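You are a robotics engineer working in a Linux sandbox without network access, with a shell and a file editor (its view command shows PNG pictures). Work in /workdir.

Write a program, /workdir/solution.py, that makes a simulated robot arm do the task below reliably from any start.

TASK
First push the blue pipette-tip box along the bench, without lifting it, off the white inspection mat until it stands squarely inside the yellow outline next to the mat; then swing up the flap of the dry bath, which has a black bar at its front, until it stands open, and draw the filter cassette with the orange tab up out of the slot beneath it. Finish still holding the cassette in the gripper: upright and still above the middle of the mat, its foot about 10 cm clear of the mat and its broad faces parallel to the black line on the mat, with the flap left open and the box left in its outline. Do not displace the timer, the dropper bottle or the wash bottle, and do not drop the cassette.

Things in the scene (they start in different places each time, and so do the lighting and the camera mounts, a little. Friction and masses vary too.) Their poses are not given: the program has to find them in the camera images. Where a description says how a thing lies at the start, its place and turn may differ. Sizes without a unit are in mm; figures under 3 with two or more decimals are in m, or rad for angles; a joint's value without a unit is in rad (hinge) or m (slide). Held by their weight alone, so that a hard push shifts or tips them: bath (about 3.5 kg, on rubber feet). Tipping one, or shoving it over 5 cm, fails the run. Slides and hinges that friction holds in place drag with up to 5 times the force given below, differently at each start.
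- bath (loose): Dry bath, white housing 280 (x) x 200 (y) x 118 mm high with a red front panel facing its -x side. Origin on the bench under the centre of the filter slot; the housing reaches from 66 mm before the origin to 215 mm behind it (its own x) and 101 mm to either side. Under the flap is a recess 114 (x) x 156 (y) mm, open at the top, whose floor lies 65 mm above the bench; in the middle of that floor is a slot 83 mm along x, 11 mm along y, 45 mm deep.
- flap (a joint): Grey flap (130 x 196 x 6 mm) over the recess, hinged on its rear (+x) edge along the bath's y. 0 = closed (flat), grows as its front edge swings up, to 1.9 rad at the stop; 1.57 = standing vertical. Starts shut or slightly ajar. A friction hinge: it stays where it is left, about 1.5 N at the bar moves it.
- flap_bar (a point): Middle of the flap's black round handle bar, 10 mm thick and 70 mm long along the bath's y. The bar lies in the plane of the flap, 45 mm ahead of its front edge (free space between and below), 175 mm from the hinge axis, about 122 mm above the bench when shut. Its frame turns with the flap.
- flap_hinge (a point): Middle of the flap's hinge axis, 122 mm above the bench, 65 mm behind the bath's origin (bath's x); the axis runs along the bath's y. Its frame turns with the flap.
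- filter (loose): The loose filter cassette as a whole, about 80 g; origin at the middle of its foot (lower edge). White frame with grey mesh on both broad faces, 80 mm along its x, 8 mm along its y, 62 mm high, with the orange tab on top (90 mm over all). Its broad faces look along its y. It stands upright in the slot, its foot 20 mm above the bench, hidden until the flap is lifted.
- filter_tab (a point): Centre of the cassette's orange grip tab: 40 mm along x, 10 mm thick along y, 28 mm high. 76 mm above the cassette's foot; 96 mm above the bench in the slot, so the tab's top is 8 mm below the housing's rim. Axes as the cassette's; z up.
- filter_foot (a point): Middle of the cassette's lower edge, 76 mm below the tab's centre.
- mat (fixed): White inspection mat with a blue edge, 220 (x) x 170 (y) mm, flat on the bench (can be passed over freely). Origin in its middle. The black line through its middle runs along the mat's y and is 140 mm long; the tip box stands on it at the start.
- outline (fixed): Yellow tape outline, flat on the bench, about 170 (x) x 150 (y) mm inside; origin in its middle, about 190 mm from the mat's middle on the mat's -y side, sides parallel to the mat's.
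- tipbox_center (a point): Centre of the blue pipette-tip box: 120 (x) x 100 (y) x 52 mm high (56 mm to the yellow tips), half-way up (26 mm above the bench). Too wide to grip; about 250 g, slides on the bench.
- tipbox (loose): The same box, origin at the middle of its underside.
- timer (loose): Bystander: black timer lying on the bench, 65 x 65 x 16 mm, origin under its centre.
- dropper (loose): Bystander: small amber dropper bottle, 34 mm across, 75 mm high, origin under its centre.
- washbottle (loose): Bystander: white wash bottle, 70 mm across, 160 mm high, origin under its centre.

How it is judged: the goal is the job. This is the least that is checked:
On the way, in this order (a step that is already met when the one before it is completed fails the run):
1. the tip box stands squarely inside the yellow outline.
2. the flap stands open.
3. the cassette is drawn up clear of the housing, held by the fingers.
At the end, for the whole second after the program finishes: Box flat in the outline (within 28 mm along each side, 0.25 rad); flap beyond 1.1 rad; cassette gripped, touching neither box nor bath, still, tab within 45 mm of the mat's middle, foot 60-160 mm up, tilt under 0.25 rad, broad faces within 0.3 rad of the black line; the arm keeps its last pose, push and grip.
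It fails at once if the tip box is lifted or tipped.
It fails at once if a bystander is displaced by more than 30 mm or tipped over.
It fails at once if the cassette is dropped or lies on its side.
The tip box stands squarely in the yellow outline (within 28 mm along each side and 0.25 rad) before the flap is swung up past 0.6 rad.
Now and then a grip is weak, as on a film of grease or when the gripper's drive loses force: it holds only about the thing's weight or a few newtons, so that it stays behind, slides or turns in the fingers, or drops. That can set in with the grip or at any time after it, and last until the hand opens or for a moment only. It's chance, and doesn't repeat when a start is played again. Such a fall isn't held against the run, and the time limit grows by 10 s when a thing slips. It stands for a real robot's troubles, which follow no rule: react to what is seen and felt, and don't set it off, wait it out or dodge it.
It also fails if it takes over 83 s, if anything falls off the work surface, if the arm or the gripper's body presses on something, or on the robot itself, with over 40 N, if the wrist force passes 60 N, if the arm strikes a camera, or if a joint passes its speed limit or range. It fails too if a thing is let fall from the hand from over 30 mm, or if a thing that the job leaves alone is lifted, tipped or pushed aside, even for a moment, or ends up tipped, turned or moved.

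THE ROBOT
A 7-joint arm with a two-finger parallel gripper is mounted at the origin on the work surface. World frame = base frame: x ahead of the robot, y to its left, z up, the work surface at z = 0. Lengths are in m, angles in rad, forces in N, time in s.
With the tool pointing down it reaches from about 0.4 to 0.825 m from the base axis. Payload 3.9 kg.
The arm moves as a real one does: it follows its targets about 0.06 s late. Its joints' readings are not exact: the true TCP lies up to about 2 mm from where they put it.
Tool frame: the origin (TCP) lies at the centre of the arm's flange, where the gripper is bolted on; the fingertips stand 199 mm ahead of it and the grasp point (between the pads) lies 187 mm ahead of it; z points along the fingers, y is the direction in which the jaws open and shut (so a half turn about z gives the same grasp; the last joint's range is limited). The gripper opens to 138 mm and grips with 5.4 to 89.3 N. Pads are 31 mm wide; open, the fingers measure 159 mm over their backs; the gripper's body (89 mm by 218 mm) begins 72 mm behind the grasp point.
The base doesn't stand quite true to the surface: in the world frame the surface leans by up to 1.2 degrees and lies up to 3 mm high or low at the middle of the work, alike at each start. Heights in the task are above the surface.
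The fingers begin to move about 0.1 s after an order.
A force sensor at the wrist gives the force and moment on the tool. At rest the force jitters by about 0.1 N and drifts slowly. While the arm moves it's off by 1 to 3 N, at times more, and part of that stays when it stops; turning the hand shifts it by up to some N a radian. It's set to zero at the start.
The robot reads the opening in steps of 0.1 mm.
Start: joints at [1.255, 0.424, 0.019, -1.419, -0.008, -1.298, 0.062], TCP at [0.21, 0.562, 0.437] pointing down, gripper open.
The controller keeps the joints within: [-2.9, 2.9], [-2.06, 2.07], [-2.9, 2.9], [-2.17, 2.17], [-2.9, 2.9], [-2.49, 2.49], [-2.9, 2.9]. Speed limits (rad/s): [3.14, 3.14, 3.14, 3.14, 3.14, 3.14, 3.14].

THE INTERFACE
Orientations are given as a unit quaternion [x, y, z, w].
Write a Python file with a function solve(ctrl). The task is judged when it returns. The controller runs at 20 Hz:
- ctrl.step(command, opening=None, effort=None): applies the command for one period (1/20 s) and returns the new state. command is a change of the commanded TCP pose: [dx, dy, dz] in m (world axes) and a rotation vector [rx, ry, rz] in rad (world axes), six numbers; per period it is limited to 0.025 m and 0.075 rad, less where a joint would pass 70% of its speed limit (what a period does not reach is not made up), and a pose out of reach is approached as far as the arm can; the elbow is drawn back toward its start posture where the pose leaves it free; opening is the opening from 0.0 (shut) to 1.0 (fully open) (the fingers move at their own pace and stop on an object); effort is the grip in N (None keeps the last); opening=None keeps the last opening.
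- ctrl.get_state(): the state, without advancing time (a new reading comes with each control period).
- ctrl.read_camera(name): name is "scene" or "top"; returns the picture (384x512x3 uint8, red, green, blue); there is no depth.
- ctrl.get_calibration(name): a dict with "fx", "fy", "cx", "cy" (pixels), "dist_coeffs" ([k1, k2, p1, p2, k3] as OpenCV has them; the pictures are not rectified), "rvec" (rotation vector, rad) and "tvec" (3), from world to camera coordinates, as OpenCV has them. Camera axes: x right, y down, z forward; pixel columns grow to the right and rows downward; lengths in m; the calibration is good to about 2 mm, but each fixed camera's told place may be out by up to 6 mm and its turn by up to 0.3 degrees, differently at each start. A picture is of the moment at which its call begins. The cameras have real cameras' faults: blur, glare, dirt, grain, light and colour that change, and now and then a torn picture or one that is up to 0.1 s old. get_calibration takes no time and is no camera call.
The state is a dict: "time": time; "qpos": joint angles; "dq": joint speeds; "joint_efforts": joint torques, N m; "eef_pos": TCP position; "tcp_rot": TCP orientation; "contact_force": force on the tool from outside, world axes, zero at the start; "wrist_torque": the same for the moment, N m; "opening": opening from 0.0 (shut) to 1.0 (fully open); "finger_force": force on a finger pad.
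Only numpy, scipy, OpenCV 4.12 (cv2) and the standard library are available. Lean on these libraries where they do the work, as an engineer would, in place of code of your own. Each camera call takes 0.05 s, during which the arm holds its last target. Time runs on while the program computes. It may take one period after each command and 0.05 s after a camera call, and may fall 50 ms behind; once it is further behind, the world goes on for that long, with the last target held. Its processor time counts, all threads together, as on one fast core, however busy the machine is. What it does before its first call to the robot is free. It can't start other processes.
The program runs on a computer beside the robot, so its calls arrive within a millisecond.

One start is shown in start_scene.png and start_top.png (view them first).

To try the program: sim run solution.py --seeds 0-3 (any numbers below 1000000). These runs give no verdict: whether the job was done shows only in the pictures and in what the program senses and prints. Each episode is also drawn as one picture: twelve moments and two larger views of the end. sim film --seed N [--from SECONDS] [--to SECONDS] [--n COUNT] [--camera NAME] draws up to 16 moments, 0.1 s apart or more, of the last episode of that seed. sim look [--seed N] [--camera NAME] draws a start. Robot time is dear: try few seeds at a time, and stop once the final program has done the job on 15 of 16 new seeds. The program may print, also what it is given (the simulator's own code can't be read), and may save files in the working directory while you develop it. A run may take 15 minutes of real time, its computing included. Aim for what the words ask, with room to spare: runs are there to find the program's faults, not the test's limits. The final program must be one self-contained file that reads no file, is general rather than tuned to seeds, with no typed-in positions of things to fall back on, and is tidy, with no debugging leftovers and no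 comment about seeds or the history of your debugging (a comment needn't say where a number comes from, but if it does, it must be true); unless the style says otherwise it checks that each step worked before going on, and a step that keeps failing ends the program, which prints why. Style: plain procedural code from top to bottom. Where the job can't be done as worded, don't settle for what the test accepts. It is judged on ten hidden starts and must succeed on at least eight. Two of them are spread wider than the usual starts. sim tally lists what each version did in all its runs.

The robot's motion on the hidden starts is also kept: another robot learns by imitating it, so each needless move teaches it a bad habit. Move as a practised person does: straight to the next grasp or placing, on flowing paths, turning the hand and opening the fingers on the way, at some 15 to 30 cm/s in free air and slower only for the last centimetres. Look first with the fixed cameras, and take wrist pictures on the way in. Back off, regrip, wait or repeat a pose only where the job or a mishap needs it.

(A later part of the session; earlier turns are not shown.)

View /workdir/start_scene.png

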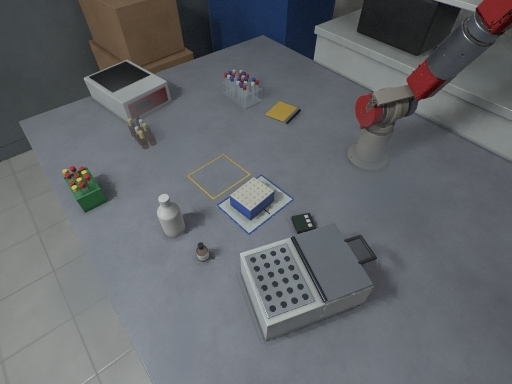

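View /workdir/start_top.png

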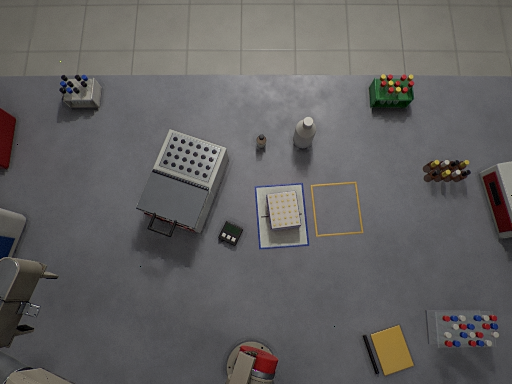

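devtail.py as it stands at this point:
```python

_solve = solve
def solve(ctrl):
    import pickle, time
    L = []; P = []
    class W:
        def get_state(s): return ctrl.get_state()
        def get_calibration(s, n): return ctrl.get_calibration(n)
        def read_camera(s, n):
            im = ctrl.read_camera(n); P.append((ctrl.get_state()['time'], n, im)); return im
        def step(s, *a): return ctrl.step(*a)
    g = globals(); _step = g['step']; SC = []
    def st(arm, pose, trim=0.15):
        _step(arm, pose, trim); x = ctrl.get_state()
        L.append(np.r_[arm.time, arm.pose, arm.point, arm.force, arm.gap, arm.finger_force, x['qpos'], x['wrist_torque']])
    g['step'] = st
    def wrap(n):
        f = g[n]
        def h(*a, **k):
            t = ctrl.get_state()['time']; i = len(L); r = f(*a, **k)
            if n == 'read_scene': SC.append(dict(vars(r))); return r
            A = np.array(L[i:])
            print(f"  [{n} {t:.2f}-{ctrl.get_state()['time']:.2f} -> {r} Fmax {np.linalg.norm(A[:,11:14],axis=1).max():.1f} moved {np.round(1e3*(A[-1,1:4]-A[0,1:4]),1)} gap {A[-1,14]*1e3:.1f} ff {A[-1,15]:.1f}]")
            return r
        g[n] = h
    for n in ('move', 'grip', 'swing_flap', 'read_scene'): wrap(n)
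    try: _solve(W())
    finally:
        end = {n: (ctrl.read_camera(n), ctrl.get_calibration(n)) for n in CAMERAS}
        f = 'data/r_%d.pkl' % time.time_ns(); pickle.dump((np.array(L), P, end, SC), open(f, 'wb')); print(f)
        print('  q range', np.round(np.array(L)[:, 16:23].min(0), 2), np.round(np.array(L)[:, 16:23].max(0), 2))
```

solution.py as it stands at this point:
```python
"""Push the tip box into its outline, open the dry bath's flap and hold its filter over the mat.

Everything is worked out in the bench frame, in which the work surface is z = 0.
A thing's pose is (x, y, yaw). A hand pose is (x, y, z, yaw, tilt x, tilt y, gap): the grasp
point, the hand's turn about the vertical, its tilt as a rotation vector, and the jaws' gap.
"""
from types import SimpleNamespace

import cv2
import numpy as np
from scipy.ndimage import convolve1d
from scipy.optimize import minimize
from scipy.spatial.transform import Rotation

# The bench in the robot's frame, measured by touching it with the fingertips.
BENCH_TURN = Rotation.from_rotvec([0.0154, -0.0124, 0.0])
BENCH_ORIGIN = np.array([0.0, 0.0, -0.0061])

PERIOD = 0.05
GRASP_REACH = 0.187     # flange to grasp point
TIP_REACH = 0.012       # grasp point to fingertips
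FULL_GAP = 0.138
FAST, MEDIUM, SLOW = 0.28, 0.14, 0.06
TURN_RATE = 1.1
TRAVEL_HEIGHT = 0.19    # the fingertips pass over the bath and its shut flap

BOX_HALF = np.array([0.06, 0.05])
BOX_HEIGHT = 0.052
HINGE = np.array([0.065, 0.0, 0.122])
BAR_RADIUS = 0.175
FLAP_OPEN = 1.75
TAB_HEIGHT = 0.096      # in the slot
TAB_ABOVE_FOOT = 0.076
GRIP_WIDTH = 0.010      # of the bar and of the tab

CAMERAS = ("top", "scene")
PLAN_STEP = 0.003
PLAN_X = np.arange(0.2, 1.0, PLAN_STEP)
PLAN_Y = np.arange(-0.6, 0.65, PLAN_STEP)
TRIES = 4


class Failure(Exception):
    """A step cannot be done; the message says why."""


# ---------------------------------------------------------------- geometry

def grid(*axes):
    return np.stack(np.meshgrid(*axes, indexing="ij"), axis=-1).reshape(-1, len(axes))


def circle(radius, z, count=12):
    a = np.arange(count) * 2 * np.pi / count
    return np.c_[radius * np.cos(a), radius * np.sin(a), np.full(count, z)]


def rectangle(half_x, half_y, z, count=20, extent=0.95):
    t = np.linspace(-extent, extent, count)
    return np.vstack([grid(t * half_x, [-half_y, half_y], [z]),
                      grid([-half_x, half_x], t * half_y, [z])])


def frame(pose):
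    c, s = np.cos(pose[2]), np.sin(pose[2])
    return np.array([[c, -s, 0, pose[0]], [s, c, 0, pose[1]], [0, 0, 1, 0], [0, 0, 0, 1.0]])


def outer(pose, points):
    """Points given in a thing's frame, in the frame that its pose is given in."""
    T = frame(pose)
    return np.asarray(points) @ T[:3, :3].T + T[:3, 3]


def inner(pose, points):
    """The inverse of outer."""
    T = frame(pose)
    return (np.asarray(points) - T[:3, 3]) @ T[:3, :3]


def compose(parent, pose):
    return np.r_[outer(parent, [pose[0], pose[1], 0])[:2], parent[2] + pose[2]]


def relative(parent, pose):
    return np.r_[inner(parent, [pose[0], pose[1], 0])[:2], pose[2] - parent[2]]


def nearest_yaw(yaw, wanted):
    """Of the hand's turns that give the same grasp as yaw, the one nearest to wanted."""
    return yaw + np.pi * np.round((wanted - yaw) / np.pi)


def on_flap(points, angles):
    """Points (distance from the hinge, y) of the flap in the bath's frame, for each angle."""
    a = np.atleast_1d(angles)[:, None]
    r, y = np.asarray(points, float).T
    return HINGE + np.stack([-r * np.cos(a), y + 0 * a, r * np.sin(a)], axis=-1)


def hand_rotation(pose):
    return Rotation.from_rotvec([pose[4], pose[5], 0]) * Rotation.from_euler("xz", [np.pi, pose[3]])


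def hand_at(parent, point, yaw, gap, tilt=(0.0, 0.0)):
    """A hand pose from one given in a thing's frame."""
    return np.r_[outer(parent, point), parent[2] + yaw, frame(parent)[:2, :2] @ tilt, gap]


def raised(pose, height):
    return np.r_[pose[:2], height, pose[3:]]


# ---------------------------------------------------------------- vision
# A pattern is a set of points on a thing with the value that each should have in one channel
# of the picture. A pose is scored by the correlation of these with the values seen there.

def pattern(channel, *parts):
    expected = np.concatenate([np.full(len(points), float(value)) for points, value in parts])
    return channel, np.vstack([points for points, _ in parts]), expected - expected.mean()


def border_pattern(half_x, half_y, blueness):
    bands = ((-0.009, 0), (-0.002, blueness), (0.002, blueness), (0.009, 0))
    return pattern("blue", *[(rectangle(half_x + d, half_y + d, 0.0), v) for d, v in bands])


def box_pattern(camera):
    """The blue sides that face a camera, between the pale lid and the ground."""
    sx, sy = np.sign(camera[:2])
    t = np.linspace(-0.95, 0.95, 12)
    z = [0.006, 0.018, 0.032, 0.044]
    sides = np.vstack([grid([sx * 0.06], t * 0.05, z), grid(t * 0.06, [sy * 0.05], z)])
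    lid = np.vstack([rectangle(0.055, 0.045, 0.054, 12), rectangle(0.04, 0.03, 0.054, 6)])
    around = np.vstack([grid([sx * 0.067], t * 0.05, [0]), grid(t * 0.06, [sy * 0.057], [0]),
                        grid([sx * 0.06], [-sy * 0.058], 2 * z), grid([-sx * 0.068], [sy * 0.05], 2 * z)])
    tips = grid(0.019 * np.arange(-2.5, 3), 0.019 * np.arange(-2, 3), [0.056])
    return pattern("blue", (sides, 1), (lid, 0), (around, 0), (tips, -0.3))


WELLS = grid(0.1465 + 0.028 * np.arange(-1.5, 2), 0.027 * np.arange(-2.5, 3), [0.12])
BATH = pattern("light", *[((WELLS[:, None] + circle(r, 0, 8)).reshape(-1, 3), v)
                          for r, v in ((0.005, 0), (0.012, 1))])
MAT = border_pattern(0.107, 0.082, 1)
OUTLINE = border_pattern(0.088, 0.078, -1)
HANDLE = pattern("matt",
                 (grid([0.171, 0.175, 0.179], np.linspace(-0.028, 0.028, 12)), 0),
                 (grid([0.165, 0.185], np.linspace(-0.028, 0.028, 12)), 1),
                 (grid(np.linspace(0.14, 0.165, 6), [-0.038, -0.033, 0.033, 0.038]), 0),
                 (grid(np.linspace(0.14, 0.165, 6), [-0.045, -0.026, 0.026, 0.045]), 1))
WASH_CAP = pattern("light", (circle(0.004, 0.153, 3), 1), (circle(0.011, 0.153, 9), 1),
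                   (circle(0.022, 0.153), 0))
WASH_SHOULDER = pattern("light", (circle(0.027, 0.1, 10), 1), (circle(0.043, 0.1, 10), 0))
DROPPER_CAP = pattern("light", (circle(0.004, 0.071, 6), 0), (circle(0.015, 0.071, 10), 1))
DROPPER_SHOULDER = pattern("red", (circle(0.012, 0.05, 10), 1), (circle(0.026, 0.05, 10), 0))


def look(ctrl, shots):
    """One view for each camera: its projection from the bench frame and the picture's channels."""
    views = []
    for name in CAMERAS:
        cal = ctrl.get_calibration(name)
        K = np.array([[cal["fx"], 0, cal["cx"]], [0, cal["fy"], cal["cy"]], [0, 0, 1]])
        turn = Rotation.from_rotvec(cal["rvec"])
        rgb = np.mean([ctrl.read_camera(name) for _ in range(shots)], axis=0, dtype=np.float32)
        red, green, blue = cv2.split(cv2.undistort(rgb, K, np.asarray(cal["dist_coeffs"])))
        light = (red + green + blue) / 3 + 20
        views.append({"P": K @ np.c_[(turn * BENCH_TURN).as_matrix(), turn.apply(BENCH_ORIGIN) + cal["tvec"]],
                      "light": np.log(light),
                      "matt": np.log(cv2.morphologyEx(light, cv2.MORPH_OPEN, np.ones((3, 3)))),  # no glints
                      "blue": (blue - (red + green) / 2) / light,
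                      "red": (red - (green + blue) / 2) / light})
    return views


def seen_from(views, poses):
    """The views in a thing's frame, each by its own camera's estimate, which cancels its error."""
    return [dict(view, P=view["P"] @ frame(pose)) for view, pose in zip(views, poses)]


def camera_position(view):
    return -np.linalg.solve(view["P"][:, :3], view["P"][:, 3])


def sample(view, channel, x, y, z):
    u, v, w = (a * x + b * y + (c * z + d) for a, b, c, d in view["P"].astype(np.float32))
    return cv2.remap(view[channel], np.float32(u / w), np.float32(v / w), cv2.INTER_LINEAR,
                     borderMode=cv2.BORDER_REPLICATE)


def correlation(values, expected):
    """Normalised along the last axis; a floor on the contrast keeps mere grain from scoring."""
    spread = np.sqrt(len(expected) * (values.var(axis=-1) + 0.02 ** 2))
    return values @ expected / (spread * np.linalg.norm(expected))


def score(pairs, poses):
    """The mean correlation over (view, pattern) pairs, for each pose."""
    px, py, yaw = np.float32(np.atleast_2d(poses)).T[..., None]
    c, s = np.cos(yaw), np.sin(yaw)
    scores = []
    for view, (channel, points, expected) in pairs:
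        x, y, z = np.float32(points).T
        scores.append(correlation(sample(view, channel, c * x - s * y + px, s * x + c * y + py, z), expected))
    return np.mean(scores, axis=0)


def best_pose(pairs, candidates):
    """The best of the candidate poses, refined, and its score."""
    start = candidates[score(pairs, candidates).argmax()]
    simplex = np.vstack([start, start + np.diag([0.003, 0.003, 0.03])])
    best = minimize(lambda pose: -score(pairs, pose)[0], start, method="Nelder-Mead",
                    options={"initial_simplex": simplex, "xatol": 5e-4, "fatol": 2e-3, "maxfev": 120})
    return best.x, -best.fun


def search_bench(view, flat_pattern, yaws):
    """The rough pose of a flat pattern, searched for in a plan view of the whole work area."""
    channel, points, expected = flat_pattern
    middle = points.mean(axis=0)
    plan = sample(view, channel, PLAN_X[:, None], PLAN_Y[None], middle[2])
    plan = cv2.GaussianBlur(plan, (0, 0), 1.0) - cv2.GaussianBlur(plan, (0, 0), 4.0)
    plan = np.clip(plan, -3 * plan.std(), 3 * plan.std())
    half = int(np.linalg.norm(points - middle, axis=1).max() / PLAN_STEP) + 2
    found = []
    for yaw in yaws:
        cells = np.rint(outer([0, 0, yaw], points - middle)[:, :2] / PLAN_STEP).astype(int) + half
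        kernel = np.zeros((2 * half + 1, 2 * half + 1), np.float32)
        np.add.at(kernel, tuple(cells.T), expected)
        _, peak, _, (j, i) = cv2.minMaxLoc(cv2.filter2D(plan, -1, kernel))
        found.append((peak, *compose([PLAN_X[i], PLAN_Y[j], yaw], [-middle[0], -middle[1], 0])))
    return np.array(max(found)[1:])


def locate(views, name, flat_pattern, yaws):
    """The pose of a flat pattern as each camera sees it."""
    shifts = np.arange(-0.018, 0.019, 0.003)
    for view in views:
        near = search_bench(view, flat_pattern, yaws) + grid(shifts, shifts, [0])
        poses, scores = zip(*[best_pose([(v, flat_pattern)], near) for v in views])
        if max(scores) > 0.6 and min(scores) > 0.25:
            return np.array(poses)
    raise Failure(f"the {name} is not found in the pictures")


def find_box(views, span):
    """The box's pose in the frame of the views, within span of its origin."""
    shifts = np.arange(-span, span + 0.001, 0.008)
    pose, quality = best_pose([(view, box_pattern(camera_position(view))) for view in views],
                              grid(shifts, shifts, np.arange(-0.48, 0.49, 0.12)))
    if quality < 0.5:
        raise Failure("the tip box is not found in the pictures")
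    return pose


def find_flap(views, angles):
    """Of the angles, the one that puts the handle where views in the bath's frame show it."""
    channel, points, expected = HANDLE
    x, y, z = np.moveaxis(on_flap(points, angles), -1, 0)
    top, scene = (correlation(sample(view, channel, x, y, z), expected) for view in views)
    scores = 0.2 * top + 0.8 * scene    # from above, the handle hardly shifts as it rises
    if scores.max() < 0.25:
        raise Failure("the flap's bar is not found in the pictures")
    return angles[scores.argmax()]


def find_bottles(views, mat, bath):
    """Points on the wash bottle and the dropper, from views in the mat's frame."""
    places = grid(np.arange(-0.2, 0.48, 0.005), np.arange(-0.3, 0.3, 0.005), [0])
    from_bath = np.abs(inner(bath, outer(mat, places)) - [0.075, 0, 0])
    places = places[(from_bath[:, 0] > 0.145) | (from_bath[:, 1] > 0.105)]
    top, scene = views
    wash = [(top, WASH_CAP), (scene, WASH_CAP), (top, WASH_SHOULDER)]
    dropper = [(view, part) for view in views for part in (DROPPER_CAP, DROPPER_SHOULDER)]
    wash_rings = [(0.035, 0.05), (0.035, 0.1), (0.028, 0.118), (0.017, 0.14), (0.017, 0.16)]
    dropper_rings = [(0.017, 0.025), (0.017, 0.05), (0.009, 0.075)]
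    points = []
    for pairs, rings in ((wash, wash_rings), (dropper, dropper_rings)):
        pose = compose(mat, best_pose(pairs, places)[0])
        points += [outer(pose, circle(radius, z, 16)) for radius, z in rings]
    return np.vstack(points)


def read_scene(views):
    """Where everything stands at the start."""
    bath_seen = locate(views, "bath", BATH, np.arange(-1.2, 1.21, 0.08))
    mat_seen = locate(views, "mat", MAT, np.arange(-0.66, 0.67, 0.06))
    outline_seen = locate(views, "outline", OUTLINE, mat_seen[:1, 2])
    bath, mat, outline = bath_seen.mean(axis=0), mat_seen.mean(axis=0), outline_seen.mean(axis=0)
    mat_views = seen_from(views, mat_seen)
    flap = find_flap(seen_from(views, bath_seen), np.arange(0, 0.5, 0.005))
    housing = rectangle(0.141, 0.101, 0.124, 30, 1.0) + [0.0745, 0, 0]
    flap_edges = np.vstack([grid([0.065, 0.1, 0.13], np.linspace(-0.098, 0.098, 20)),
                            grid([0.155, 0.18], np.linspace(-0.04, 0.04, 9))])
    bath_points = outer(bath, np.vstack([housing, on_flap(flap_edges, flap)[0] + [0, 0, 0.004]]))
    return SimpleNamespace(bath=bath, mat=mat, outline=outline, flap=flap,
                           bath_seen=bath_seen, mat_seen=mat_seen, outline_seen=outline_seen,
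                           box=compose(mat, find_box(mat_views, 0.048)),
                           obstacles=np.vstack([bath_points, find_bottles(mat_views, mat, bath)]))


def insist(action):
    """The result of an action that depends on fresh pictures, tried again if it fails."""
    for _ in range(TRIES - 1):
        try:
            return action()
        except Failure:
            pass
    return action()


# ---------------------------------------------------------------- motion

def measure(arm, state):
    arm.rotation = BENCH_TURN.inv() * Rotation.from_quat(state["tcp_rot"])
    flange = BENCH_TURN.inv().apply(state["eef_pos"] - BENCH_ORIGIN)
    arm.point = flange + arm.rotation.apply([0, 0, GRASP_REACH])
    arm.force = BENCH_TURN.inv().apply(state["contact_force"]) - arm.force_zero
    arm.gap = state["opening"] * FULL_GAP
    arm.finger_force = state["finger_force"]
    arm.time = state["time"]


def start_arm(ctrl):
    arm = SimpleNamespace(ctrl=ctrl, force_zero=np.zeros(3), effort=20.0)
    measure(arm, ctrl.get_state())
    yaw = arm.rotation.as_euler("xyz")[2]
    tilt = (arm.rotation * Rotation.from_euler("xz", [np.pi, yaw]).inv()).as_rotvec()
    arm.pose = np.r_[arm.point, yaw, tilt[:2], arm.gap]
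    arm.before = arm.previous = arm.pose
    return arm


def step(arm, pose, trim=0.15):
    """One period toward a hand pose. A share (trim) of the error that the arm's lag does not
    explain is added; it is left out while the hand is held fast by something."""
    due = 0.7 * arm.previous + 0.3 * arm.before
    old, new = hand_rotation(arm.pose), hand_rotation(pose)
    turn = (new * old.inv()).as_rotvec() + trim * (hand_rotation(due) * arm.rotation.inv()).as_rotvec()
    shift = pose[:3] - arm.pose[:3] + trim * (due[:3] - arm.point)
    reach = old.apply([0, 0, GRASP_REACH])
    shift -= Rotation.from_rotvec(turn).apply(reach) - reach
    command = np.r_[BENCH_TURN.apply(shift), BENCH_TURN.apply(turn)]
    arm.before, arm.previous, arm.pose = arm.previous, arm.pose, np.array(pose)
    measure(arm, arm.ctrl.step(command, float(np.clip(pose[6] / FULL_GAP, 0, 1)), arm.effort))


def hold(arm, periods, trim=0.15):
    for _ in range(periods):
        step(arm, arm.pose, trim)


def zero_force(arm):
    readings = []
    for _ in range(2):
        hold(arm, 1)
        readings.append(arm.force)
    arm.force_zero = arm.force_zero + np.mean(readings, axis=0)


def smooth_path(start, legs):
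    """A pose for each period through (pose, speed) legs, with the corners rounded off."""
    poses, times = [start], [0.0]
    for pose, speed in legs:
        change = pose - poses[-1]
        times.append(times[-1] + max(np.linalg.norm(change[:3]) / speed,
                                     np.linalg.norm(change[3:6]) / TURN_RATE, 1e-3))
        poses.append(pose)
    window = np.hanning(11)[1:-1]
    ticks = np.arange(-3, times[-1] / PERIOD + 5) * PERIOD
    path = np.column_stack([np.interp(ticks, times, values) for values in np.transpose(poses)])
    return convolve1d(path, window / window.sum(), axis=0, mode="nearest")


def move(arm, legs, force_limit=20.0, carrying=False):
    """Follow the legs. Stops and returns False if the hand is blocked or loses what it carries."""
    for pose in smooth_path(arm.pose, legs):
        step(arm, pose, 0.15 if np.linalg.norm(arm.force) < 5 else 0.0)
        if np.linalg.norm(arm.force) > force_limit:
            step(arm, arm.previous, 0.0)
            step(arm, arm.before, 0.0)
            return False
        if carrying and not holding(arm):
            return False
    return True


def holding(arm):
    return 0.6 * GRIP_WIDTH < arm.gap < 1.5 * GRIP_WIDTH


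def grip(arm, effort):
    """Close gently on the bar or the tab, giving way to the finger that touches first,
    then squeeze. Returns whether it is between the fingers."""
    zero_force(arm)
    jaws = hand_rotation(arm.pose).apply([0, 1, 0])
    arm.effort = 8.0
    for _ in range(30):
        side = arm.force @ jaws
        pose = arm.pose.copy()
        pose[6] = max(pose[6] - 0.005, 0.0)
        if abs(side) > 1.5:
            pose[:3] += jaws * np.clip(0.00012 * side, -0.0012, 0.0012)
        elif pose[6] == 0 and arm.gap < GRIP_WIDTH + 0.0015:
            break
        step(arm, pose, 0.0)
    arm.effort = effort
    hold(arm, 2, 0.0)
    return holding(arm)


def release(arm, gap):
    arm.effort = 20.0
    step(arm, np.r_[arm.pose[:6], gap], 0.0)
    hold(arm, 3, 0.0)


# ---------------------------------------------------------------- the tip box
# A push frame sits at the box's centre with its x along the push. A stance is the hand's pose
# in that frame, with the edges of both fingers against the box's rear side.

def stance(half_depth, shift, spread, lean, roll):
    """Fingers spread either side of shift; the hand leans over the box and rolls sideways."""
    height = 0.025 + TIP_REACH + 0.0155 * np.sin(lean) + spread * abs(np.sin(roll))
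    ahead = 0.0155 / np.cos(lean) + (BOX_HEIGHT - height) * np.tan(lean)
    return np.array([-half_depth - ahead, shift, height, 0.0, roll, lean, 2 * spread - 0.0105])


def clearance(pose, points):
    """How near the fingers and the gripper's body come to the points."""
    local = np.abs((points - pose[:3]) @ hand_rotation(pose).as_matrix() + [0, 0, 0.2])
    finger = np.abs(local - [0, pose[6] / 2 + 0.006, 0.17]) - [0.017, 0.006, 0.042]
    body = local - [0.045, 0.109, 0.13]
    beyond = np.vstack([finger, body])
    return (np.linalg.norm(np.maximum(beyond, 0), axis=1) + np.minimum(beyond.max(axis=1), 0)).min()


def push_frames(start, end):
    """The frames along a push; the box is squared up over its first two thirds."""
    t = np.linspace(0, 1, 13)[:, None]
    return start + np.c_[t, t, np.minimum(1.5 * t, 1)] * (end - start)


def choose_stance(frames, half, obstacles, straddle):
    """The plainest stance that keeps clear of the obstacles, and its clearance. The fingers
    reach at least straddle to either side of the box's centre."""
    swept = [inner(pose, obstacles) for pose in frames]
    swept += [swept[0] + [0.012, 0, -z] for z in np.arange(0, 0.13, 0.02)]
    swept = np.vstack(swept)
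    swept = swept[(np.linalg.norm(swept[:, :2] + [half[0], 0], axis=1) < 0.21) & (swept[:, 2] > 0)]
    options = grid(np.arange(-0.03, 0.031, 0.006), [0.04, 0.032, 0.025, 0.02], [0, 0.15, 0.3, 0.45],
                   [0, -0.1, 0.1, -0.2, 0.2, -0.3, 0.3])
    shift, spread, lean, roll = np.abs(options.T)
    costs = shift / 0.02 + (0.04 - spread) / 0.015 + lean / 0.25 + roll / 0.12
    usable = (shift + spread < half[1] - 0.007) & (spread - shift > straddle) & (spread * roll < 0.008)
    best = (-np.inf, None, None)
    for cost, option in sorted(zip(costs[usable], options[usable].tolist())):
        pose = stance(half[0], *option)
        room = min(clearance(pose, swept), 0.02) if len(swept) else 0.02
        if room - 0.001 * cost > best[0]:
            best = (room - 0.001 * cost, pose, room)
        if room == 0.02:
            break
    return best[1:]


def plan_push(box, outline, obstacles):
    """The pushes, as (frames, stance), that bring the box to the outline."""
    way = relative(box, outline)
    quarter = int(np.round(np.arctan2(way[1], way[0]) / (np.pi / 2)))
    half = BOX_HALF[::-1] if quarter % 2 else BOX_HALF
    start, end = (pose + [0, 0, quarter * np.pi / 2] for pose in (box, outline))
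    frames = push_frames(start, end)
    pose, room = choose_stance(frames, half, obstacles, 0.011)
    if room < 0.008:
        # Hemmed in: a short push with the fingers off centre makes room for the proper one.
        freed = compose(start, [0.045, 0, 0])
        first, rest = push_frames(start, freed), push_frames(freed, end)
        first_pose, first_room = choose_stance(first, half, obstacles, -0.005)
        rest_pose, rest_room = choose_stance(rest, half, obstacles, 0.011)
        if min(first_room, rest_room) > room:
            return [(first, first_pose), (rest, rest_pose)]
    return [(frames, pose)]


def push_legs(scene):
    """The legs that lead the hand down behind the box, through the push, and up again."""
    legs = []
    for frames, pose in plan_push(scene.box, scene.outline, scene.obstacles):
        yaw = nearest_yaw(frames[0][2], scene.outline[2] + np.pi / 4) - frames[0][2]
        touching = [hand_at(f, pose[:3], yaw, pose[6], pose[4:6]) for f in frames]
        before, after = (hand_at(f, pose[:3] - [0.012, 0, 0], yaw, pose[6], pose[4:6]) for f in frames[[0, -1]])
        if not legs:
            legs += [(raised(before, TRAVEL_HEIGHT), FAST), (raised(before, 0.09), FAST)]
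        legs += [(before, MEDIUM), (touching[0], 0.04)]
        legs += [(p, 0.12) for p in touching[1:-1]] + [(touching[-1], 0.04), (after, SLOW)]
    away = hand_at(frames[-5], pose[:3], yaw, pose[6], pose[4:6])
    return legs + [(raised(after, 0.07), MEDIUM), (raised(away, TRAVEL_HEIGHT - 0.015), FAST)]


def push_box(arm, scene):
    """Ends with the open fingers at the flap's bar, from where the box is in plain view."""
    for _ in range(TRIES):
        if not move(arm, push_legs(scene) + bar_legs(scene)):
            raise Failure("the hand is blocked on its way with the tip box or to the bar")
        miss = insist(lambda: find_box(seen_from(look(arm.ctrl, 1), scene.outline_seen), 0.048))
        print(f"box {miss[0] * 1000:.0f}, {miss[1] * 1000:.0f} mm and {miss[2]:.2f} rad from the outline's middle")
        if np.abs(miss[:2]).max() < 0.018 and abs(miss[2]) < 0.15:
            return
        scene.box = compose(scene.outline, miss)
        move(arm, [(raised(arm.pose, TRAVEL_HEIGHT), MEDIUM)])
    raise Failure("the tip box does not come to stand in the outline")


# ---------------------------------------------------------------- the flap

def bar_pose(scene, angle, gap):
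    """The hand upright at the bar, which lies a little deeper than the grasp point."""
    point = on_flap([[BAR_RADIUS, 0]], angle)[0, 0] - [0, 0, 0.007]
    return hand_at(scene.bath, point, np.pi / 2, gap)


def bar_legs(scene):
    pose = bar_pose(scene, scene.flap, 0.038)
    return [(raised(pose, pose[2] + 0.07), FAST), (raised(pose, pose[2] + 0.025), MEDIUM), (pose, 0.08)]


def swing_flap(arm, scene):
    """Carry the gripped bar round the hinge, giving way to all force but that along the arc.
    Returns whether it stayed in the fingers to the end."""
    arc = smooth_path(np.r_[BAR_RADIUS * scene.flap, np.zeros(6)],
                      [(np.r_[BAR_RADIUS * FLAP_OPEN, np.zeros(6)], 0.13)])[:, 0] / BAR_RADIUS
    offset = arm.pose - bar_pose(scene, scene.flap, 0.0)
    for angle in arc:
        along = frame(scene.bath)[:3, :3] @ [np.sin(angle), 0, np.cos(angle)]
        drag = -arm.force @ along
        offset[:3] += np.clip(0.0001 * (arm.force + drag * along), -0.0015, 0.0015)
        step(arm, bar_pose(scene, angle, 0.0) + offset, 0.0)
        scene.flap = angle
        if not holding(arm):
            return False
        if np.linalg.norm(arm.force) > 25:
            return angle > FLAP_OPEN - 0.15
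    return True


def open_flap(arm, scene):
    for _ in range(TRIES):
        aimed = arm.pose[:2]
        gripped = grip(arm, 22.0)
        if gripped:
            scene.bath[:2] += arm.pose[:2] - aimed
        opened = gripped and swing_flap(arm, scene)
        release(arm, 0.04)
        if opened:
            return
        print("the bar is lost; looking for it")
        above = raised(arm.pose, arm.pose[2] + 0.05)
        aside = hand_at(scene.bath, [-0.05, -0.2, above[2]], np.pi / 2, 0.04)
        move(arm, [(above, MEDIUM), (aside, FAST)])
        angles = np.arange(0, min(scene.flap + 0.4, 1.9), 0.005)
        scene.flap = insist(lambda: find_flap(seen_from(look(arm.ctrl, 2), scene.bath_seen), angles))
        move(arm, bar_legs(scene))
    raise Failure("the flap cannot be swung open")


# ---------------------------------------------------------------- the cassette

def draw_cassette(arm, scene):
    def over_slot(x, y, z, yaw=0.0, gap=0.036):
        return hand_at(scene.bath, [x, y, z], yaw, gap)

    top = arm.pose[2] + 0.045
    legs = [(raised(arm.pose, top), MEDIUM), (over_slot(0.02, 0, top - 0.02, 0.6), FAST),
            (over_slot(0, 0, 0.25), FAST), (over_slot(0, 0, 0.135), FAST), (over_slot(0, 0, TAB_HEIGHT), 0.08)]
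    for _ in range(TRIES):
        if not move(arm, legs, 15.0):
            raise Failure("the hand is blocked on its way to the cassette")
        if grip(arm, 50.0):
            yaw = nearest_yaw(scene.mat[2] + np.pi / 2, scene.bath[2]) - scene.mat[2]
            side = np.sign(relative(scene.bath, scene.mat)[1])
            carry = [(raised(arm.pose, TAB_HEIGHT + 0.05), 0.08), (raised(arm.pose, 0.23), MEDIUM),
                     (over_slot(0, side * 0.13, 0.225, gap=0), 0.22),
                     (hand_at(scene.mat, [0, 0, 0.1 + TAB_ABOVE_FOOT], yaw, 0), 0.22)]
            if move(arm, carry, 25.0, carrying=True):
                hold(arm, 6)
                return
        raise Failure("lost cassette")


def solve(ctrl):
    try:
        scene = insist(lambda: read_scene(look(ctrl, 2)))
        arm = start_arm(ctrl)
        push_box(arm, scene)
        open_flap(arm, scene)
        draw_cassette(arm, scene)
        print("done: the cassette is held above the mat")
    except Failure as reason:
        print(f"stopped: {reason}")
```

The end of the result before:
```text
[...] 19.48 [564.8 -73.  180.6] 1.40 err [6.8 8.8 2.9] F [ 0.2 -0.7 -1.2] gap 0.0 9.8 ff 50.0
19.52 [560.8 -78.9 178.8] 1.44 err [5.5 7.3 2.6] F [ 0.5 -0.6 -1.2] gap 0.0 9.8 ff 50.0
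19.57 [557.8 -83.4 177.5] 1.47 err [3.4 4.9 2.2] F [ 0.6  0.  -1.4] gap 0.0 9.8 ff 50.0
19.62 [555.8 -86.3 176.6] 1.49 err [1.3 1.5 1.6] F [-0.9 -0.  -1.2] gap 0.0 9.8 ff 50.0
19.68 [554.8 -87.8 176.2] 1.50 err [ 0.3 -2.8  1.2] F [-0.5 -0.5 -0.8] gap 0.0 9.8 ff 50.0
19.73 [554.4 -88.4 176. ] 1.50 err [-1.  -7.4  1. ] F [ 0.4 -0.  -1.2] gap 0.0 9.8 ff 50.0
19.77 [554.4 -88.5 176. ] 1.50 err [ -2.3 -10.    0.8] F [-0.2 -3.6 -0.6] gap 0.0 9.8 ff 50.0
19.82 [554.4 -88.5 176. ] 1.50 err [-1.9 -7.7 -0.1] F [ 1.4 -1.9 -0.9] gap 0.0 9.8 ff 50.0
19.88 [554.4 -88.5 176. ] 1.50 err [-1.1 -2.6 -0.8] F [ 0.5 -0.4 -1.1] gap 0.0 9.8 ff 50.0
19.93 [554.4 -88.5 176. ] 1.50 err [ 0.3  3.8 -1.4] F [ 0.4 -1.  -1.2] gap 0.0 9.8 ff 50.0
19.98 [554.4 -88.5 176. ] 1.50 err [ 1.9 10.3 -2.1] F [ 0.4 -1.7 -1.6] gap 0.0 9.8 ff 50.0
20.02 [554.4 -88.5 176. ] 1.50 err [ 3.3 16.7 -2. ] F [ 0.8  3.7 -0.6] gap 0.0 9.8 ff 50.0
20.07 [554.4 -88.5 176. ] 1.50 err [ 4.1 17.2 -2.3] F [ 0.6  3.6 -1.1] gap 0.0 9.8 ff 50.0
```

```bash
cd /workdir; python3 - <<'E'
import pickle,numpy as np
from scipy.spatial.transform import Rotation as Ro
np.set_printoptions(precision=1,suppress=True,linewidth=200)
log,_=pickle.load(open('data/touch.pkl','rb'))
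p=np.array([l[0] for l in log]);R=Ro.from_quat([l[1] for l in log]);pm=np.array([l[2]['eef_pos'] for l in log]);Rm=Ro.from_quat([l[2]['tcp_rot'] for l in log])
g=p+R.apply([0,0,.187]);gm=pm+Rm.apply([0,0,.187])
for w in (1,.85,.7,.55,.4):
    e=gm[2:]-(w*g[1:-1]+(1-w)*g[:-2]);print(w,e.mean(0)*1e3,e.std(0)*1e3)
e=gm[2:]-(.7*g[1:-1]+.3*g[:-2]);er=(Rm[2:]*R[1:-1].inv()).as_rotvec();m=e.mean(0)
for i in range(0,len(e),6):print(round(log[i+2][2]['time'],2),g[i+2]*1e3,(e[i]-m)*1e3,er[i]*1e3)
E
python3 - <<'E'
import pickle,numpy as np
np.set_printoptions(precision=3,suppress=True,linewidth=200)
L=pickle.load(open('/workdir/data/run1.pkl','rb'))[0]
print(L[-14:,16:23])
E
```

```text
1 [ 0.5 -1.   6. ] [2.3 2.7 3.9]
0.85 [ 0.6 -1.2  6. ] [2.2 2.7 3.3]
0.7 [ 0.6 -1.4  6. ] [2.2 2.8 2.9]
0.55 [ 0.6 -1.6  6. ] [2.3 2.9 2.7]
0.4 [ 0.7 -1.7  5.9] [2.5 3.1 2.8]
0.45 [216.8 558.6 243.6] [-2.7  3.1 -5.7] [0.5 0.2 6.2]
0.75 [267.4 524.  241. ] [-2.4  6.2 -1.7] [ 7.6 -4.1 14.4]
1.05 [338.7 475.4 237.2] [ 0.6  5.9 -1.4] [ 7.7 -5.8 14.1]
1.35 [399.6 433.9 234.1] [ 4.7 -1.8  0.7] [ 7.5 -7.8  1.3]
1.65 [420. 420. 233.] [ 0.7 -0.4  0. ] [ 7.1 -5.3  2.2]
1.95 [420.  420.  221.6] [0.3 2.  2.4] [ 9.  -6.5  5. ]
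2.25 [420.  420.  152.3] [ 2.6  4.4 -0.3] [ 14.8 -11.6   3.1]
2.55 [420.  420.   68.6] [ 2.5  4.6 -1.1] [ 13.7 -10.2   3.2]
2.85 [420. 420.  28.] [1.9 3.7 0.5] [12.  -8.5  2.9]
3.15 [420. 420.  27.] [0.9 0.8 0.7] [ 8.6 -6.8  1.4]
3.45 [420. 420.  24.] [0.2 0.3 0.5] [ 7.9 -6.   1.5]
3.75 [420. 420.  21.] [0.1 0.1 0.2] [ 7.2 -5.4  1.4]
4.05 [420. 420.  18.] [ 0.1 -0.   0.1] [ 7.1 -5.3  1.3]
4.35 [420. 420.  15.] [ 0.1 -0.   0.1] [ 7.1 -5.3  1.3]
4.65 [420. 420.  12.] [ 0.1 -0.   0.1] [ 7.1 -5.3  1.3]
4.95 [420.  420.   14.8] [ 0.1 -0.   0.7] [ 6.4 -5.2  1.6]
5.25 [420.  420.   72.2] [-3.5 -4.6 -4.4] [-3.3  5.3  0.3]
5.55 [420.  420.  157.3] [-3.5 -3.9 -3.4] [-1.8  6.3 -1. ]
5.85 [420.  420.  222.6] [-2.2 -3.7 -4.5] [-1.5  4.1 -1.8]
6.15 [420. 420. 233.] [-1.3 -1.5 -3.3] [ 2.5 -0.1  0.4]
6.45 [446.9 420.  233. ] [-2.2  3.   4.5] [10.9 -6.1  8.8]
6.75 [525. 420. 233.] [1.1 0.9 4.5] [ 7.9 -6.3  4.6]
7.05 [610.7 420.  233. ] [3.4 1.9 4.3] [ 11.4 -11.9   3. ]
7.35 [658.8 420.  233. ] [ 6.7 -6.9  3.5] [  7.9 -13.6  -9.7]
7.65 [660.  420.  231.6] [ 1.  -1.1  2.3] [ 9.1 -7.9 -0.2]
7.95 [660.  420.  179.9] [-1.2  8.4  1.2] [ 13.8 -12.5  13. ]
8.25 [660.  420.   94.6] [-0.7  8.2 -0.4] [ 12.5 -11.4  13.2]
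8.55 [660.  420.   33.2] [-1.3  8.4  0.3] [12.3 -8.8 13.3]
8.85 [660. 420.  28.] [-0.6  3.6  0.9] [ 8.4 -7.2  6.6]
9.15 [660. 420.  25.] [0.5 0.3 1.2] [ 8.1 -6.8  1.2]
9.45 [660. 420.  22.] [ 0.4 -0.6  0.3] [ 7.4 -5.2 -0.7]
9.75 [660. 420.  19.] [ 0.9 -1.5  0.3] [ 5.5 -6.2 -0.5]
10.05 [660. 420.  16.] [ 0.1 -0.1  0.1] [ 6.8 -5.5  1.2]
10.35 [660. 420.  13.] [ 0.2 -0.2  0.9] [ 6.7 -5.3  1.6]
10.65 [660.  420.   53.2] [ -8.4  -5.6 -10.2] [-10.1  19.6   1. ]
10.95 [660. 420. 138.] [-3.4 -2.  -5.5] [-1.1  7.6  0.1]
11.25 [660.  420.  213.8] [-2.  -1.2 -5.6] [-0.   5.5  0.9]
11.55 [660. 420. 233.] [-1.  -0.6 -5.2] [2.6 1.5 1.4]
11.85 [660.  406.  241.3] [1.6 1.2 2.1] [ 10.2 -10.1   2.6]
12.15 [660.  347.4 275.9] [ 0.6 -2.7  4. ] [ 8.9 -8.   2.3]
12.45 [660.  272.6 320.1] [ 0.8 -4.9  4.7] [ 7.6 -8.6 -0.2]
12.75 [660.  214.  354.7] [-0.2 -7.9  1.1] [ 4.9 -2.5 -5.6]
13.05 [660. 200. 363.] [-1.2 -3.3 -0.5] [ 5.2  0.5 -2. ]
13.45 [660.  193.1 363. ] [-0.4  4.7  0.3] [ 9.  -6.   9.9]
13.75 [660.  164.8 363. ] [2.  3.7 3.7] [ 10.3 -14.5  11.1]
14.05 [660.  129.5 363. ] [2.6 2.7 3.9] [  7.3 -16.2  11.4]
14.35 [660. 104. 363.] [3.  2.5 4. ] [  4.6 -17.   10.7]
14.65 [660. 100. 363.] [ 1.5 -0.3  1.8] [  3.3 -11.8   1.1]
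15.05 [660. 100. 363.] [ 0.8 -0.9  0.6] [ 1.6 -9.3  0.7]
15.35 [660. 100. 363.] [-0.4 -2.1  1.5] [ -1.3 -10.3   3.5]
15.65 [660. 100. 363.] [-2.4 -3.1  2.7] [ -2.9 -11.    2.4]
15.95 [660. 100. 363.] [-2.6 -3.4  2.8] [ -4.2 -10.1   0.7]
16.25 [660. 100. 363.] [-1.1 -2.8  1.7] [-4.3 -8.5 -1.1]
16.65 [659.2  96.9 358. ] [ 2.9 -1.8 -0.1] [-5.1 -9.3  1.6]
16.95 [657.2  88.8 344.8] [ 3.2 -2.  -3.9] [-4.6 -4.2  0.6]
17.25 [654.3  77.1 325.8] [ 3.3 -2.  -4. ] [-2.5 -4.9  0.2]
17.55 [650.9  63.5 303.7] [ 3.2 -1.8 -4. ] [ 0.1 -5.1  0.7]
17.85 [647.4  49.5 281. ] [ 3.1 -1.5 -3.9] [ 2.8 -4.8  2. ]
18.15 [644.2  36.7 260.1] [ 2.9 -1.2 -3.8] [ 5.1 -3.8  3.5]
18.45 [641.6  26.6 243.7] [ 2.7 -0.9 -3.5] [ 6.7 -2.7  4.4]
18.75 [640.2  20.8 234.3] [ 2.5 -0.6 -2.6] [ 7.5 -2.6  4.3]
19.05 [640.  20. 233.] [ 1.2 -0.2 -0.6] [ 6.2 -4.7  4.6]
19.35 [640.   20.  203.7] [ 0.5 -0.3  3.6] [  6.3 -14.1   2.3]
19.65 [640.   20.  123.2] [0.7 0.  2.3] [  6.7 -13.7   2.7]
19.95 [640.   20.   47.5] [0.8 0.6 2.5] [  8.3 -11.7   2.5]
20.25 [640.  20.  28.] [ 0.7 -0.1  3.1] [ 6.7 -9.   2.2]
20.55 [640.  20.  26.] [-0.1 -0.   0.5] [ 7.  -5.8  1.6]
20.85 [640.  20.  23.] [-0.1 -0.   0. ] [ 7.  -5.1  1.4]
21.15 [640.  20.  20.] [ 0.2 -0.   0.2] [ 7.1 -5.5  1.4]
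21.45 [640.  20.  17.] [0.5 0.  0.4] [ 7.1 -6.1  1.3]
21.75 [640.  20.  14.] [1.  0.1 0.6] [ 7.2 -6.8  1.3]
22.05 [640.  20.  11.] [ 0.1 -0.   0.1] [ 7.1 -5.4  1.3]
22.35 [640.  20.   8.] [ 0.1 -0.   0.1] [ 7.1 -5.4  1.3]
22.65 [640.   20.   17.1] [-0.2 -0.  -2.2] [ 7.  -4.3 -0.1]
22.95 [640.   20.   83.4] [-5.7 -0.5 -4.1] [ 5.8 10.1 -0.1]
23.25 [640.   20.  169.9] [-4.5 -2.  -3.1] [ 2.9  8.  -2.2]
23.55 [640.   20.  228.2] [-3.4 -1.8 -4.6] [ 3.5  6.3 -1.9]
23.85 [640.  20. 233.] [-1.4 -0.3 -2.8] [6.  0.5 0.3]
24.15 [643.5  -7.9 233. ] [ 0.2 -0.1  2. ] [ 8.6 -7.8  5. ]
24.45 [652.  -76.2 233. ] [ 0.5 -2.1  5.1] [  8.2 -11.8   4.4]
24.75 [ 662.7 -161.8  233. ] [ 0.4 -3.4  5.2] [  8.3 -11.8   1.5]
25.05 [ 672.7 -241.6  233. ] [-0.9 -5.5  5.2] [  6.7 -11.2  -4.1]
25.35 [ 679.1 -292.5  233. ] [-2.1 -6.6  5.1] [  5.7 -11.9  -7.9]
25.65 [ 680. -300.  233.] [-0.7 -1.6  1.6] [ 7.6 -7.2 -0.7]
25.95 [ 680.  -300.   203.7] [3.9 1.5 2. ] [  6.2 -13.4   6.8]
26.25 [ 680.  -300.   123.2] [ 4.8  3.7 -0.8] [  6.4 -10.    9.8]
26.55 [ 680.  -300.    47.5] [ 4.3  3.2 -0.8] [ 7.7 -8.2  8.8]
26.85 [ 680. -300.   28.] [2.1 2.4 1. ] [ 7.6 -5.7  7. ]
27.15 [ 680. -300.   26.] [1.  1.1 0.9] [ 7.  -6.3  3.4]
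27.45 [ 680. -300.   23.] [ 0.1 -0.1  0.5] [ 7.4 -5.9  0.6]
27.75 [ 680. -300.   20.] [-0.3 -0.5  0.2] [ 7.1 -5.3 -0.1]
28.05 [ 680. -300.   17.] [-0.6 -1.2  0.2] [ 5.7 -4.7 -0.3]
28.35 [ 680. -300.   14.] [-0.1 -0.4  0.2] [ 6.7 -5.1  0.7]
28.65 [ 680. -300.   11.] [0.1 0.1 0.1] [ 7.1 -5.3  1.4]
28.95 [ 680. -300.    8.] [ 0.  -0.1  0.1] [ 7.1 -5.3  1.2]
29.25 [ 680. -300.    5.] [ 0.1 -0.   0.1] [ 7.1 -5.3  1.3]
29.55 [ 680. -300.    2.] [ 0.1 -0.   1.1] [ 7.1 -5.   1.3]
29.85 [ 680.  -300.    38.1] [-9.1  3.8 -9.3] [17.1 20.2  1.6]
30.15 [ 680.  -300.   117.5] [-3.2  1.2 -4.4] [10.9  5.5  1.1]
30.45 [ 680.  -300.   196.9] [-1.7  0.9 -4.2] [11.   3.4  1.3]
30.75 [ 680. -300.  233.] [-0.9  0.5 -5.2] [10.   1.4  1.3]
31.05 [ 675.9 -300.3  233. ] [-0.   0.3 -1. ] [ 8.4 -3.7  1. ]
31.35 [ 625.  -304.2  233. ] [1.  0.7 3.4] [  4.4 -11.7   5.9]
31.65 [ 542.8 -310.6  233. ] [ 0.  -0.2  4.8] [  2.3 -12.3   6.1]
31.95 [ 463.4 -316.7  233. ] [-1.9  0.2  5.6] [ 4.2 -5.8  5.7]
32.25 [ 421.  -319.9  233. ] [ 0.1 -0.2  4.8] [ 3.7 -7.2  4.1]
32.55 [ 420.  -320.   231.6] [1.1 0.5 1.9] [ 6.  -8.2  3.1]
32.85 [ 420.  -320.   179.9] [ 0.4 -0.8  0.2] [  3.3 -10.9   0.7]
33.15 [ 420.  -320.    94.6] [ 0.6 -0.8 -1. ] [ 4.4 -9.6  0.8]
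33.45 [ 420.  -320.    33.2] [ 0.3 -0.6  0.5] [ 4.8 -7.7  1.1]
33.75 [ 420. -320.   28.] [ 0.5 -0.6  1.5] [ 5.2 -7.5  1.2]
34.05 [ 420. -320.   25.] [ 0.5 -0.3  0.3] [ 6.3 -6.7  1.3]
34.35 [ 420. -320.   22.] [0.3 0.1 0. ] [ 7.6 -5.8  1.4]
34.65 [ 420. -320.   19.] [ 0.  -0.1  0.1] [ 7.2 -5.4  1.2]
34.95 [ 420. -320.   16.] [0.1 0.  0.1] [ 7.1 -5.4  1.4]
35.25 [ 420. -320.   13.] [ 0.1 -0.   0.1] [ 7.1 -5.3  1.4]
35.55 [ 420. -320.   10.] [ 0.1 -0.   0.1] [ 7.1 -5.3  1.3]
35.85 [ 420. -320.    7.] [ 0.1 -0.   0.1] [ 7.1 -5.3  1.3]
36.15 [ 420. -320.    4.] [ 0.1 -0.   0.1] [ 7.1 -5.3  1.3]
36.45 [ 420. -320.    1.] [ 0.1 -0.   0.1] [ 7.1 -5.3  1.3]
36.75 [ 420.  -320.     3.6] [ 0.1 -0.   0.4] [ 7.2 -5.   3.4]
37.05 [ 420.  -320.    59.7] [-4.8  4.3 -3.2] [17.3  5.2  0.3]
37.35 [ 420. -320.  145.] [-2.9  3.1 -2.2] [15.   1.   0.7]
37.65 [ 420.  -320.   215.7] [-2.5  2.1 -3.2] [13.5  0.2 -0. ]
37.95 [ 420. -320.  233.] [-1.4  0.9 -3.1] [10.5 -1.8  0.2]
[[-0.119  0.41   0.092 -1.607 -0.027 -1.113 -1.305]
 [-0.137  0.404  0.097 -1.623 -0.028 -1.104 -1.369]
 [-0.154  0.399  0.1   -1.637 -0.029 -1.097 -1.428]
 [-0.169  0.394  0.103 -1.649 -0.03  -1.092 -1.477]
 [-0.182  0.391  0.104 -1.658 -0.03  -1.088 -1.516]
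 [-0.193  0.39   0.104 -1.663 -0.03  -1.083 -1.542]
 [-0.195  0.389  0.097 -1.666 -0.03  -1.08  -1.558]
 [-0.196  0.388  0.093 -1.669 -0.031 -1.078 -1.566]
 [-0.194  0.388  0.094 -1.671 -0.03  -1.075 -1.571]
 [-0.19   0.388  0.098 -1.672 -0.028 -1.073 -1.574]
 [-0.186  0.388  0.106 -1.673 -0.025 -1.072 -1.577]
 [-0.178  0.388  0.108 -1.674 -0.024 -1.069 -1.579]
 [-0.169  0.388  0.11  -1.674 -0.021 -1.068 -1.581]
 [-0.169  0.388  0.109 -1.674 -0.019 -1.065 -1.584]]
```

```bash
cd /workdir; python3 - <<'E'
import pickle,numpy as np
log,_=pickle.load(open('data/touch.pkl','rb'))
q=np.array([l[2]['qpos'] for l in log]);p=np.array([l[2]['eef_pos'] for l in log])
k=abs(q[:,2])<.06;q=q[k];p=p[k];a=q[:,1];b=a-q[:,3];c=b-q[:,5]
r=np.hypot(p[:,0],p[:,1]);Z=0*a
A=np.r_[np.c_[np.sin(a),np.sin(b),Z,Z+1],np.c_[np.cos(a),np.cos(b),Z+1,Z]];x=np.linalg.lstsq(A,np.r_[r,p[:,2]],rcond=None)[0];print(x,np.std(A@x-np.r_[r,p[:,2]]))
for z in(.2,.22,.28,.31,.36,.42,.5):
  print(z,[round(np.sqrt(max(0,x[0]**2+x[1]**2+2*x[0]*x[1]*np.cos(e)-(z-x[2])**2))+x[3],3) for e in(2.17,2.1,.3)])
E
python3 - <<'E'
s=open('/workdir/solution.py').read()
a=s.index('def start_arm');b=s.index('def zero_force')
s=s[:a]+'''def start_arm(ctrl):
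    arm = SimpleNamespace(ctrl=ctrl, force_zero=np.zeros(3), effort=20.0)
    state = ctrl.get_state()
    measure(arm, state)
    yaw = Rotation.from_quat(state["tcp_rot"]).as_euler("xyz")[2]
    point = BENCH_TURN.inv().apply(START_TARGET - [0, 0, GRASP_REACH] - BENCH_ORIGIN)
    arm.pose = arm.previous = arm.before = np.r_[point, yaw, -BENCH_TURN.as_rotvec()[:2], FULL_GAP]
    return arm


def shortfall(error, allowed):
    """A share of what an error has in excess of the arm's ordinary tracking error."""
    return 0.05 * error * max(0.0, 1 - allowed / (np.linalg.norm(error) + 1e-9))


def step(arm, pose):
    """One period toward a hand pose. In free air, what the controller left undone is made up."""
    old = hand_rotation(arm.pose)
    shift, turn = pose[:3] - arm.pose[:3], (hand_rotation(pose) * old.inv()).as_rotvec()
    if np.linalg.norm(arm.force) < 2.5:
        due = 0.6 * arm.pose + 0.4 * arm.previous if False else 0.6 * arm.previous + 0.4 * arm.before
        shift += shortfall(due[:3] - arm.point, 0.008)
        turn += shortfall((hand_rotation(due) * arm.rotation.inv()).as_rotvec(), 0.04)
    reach = old.apply([0, 0, GRASP_REACH])
    shift -= Rotation.from_rotvec(turn).apply(reach) - reach
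    command = np.r_[BENCH_TURN.apply(shift), BENCH_TURN.apply(turn)]
    arm.before, arm.previous, arm.pose = arm.previous, arm.pose, np.array(pose)
    measure(arm, arm.ctrl.step(command, float(np.clip(pose[6] / FULL_GAP, 0, 1)), arm.effort))


def hold(arm, periods):
    for _ in range(periods):
        step(arm, arm.pose)


'''.replace("0.6 * arm.pose + 0.4 * arm.previous if False else ","")+s[b:]
s=s.replace("step(arm, pose, 0.15 if np.linalg.norm(arm.force) < 5 else 0.0)","step(arm, pose)")
for x in ["step(arm, arm.previous","step(arm, arm.before","step(arm, pose","hold(arm, 2","hold(arm, 3","step(arm, np.r_[arm.pose[:6], gap]","+ offset"]:
    s=s.replace(x+", 0.0)",x+")")
s=s.replace("PERIOD = 0.05\n","START_TARGET = np.array([0.21, 0.562, 0.437])   # where the flange is commanded to at the start\nPERIOD = 0.05\n")
open('/workdir/solution.py','w').write(s)
t=open('/workdir/devtail.py').read().replace("def st(arm, pose, trim=0.15)","def st(arm, pose)").replace("_step(arm, pose, trim)","_step(arm, pose)");open('/workdir/devtail.py','w').write(t)
E
```

```text
[ 0.50923175  0.40776036  0.08415444 -0.00406985] 0.0021200170839489325
0.2 [np.float64(0.418), np.float64(0.446), np.float64(0.895)]
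0.22 [np.float64(0.412), np.float64(0.44), np.float64(0.893)]
0.28 [np.float64(0.387), np.float64(0.417), np.float64(0.881)]
0.31 [np.float64(0.371), np.float64(0.402), np.float64(0.874)]
0.36 [np.float64(0.335), np.float64(0.37), np.float64(0.86)]
0.42 [np.float64(0.276), np.float64(0.317), np.float64(0.838)]
0.5 [np.float64(0.132), np.float64(0.203), np.float64(0.802)]
```

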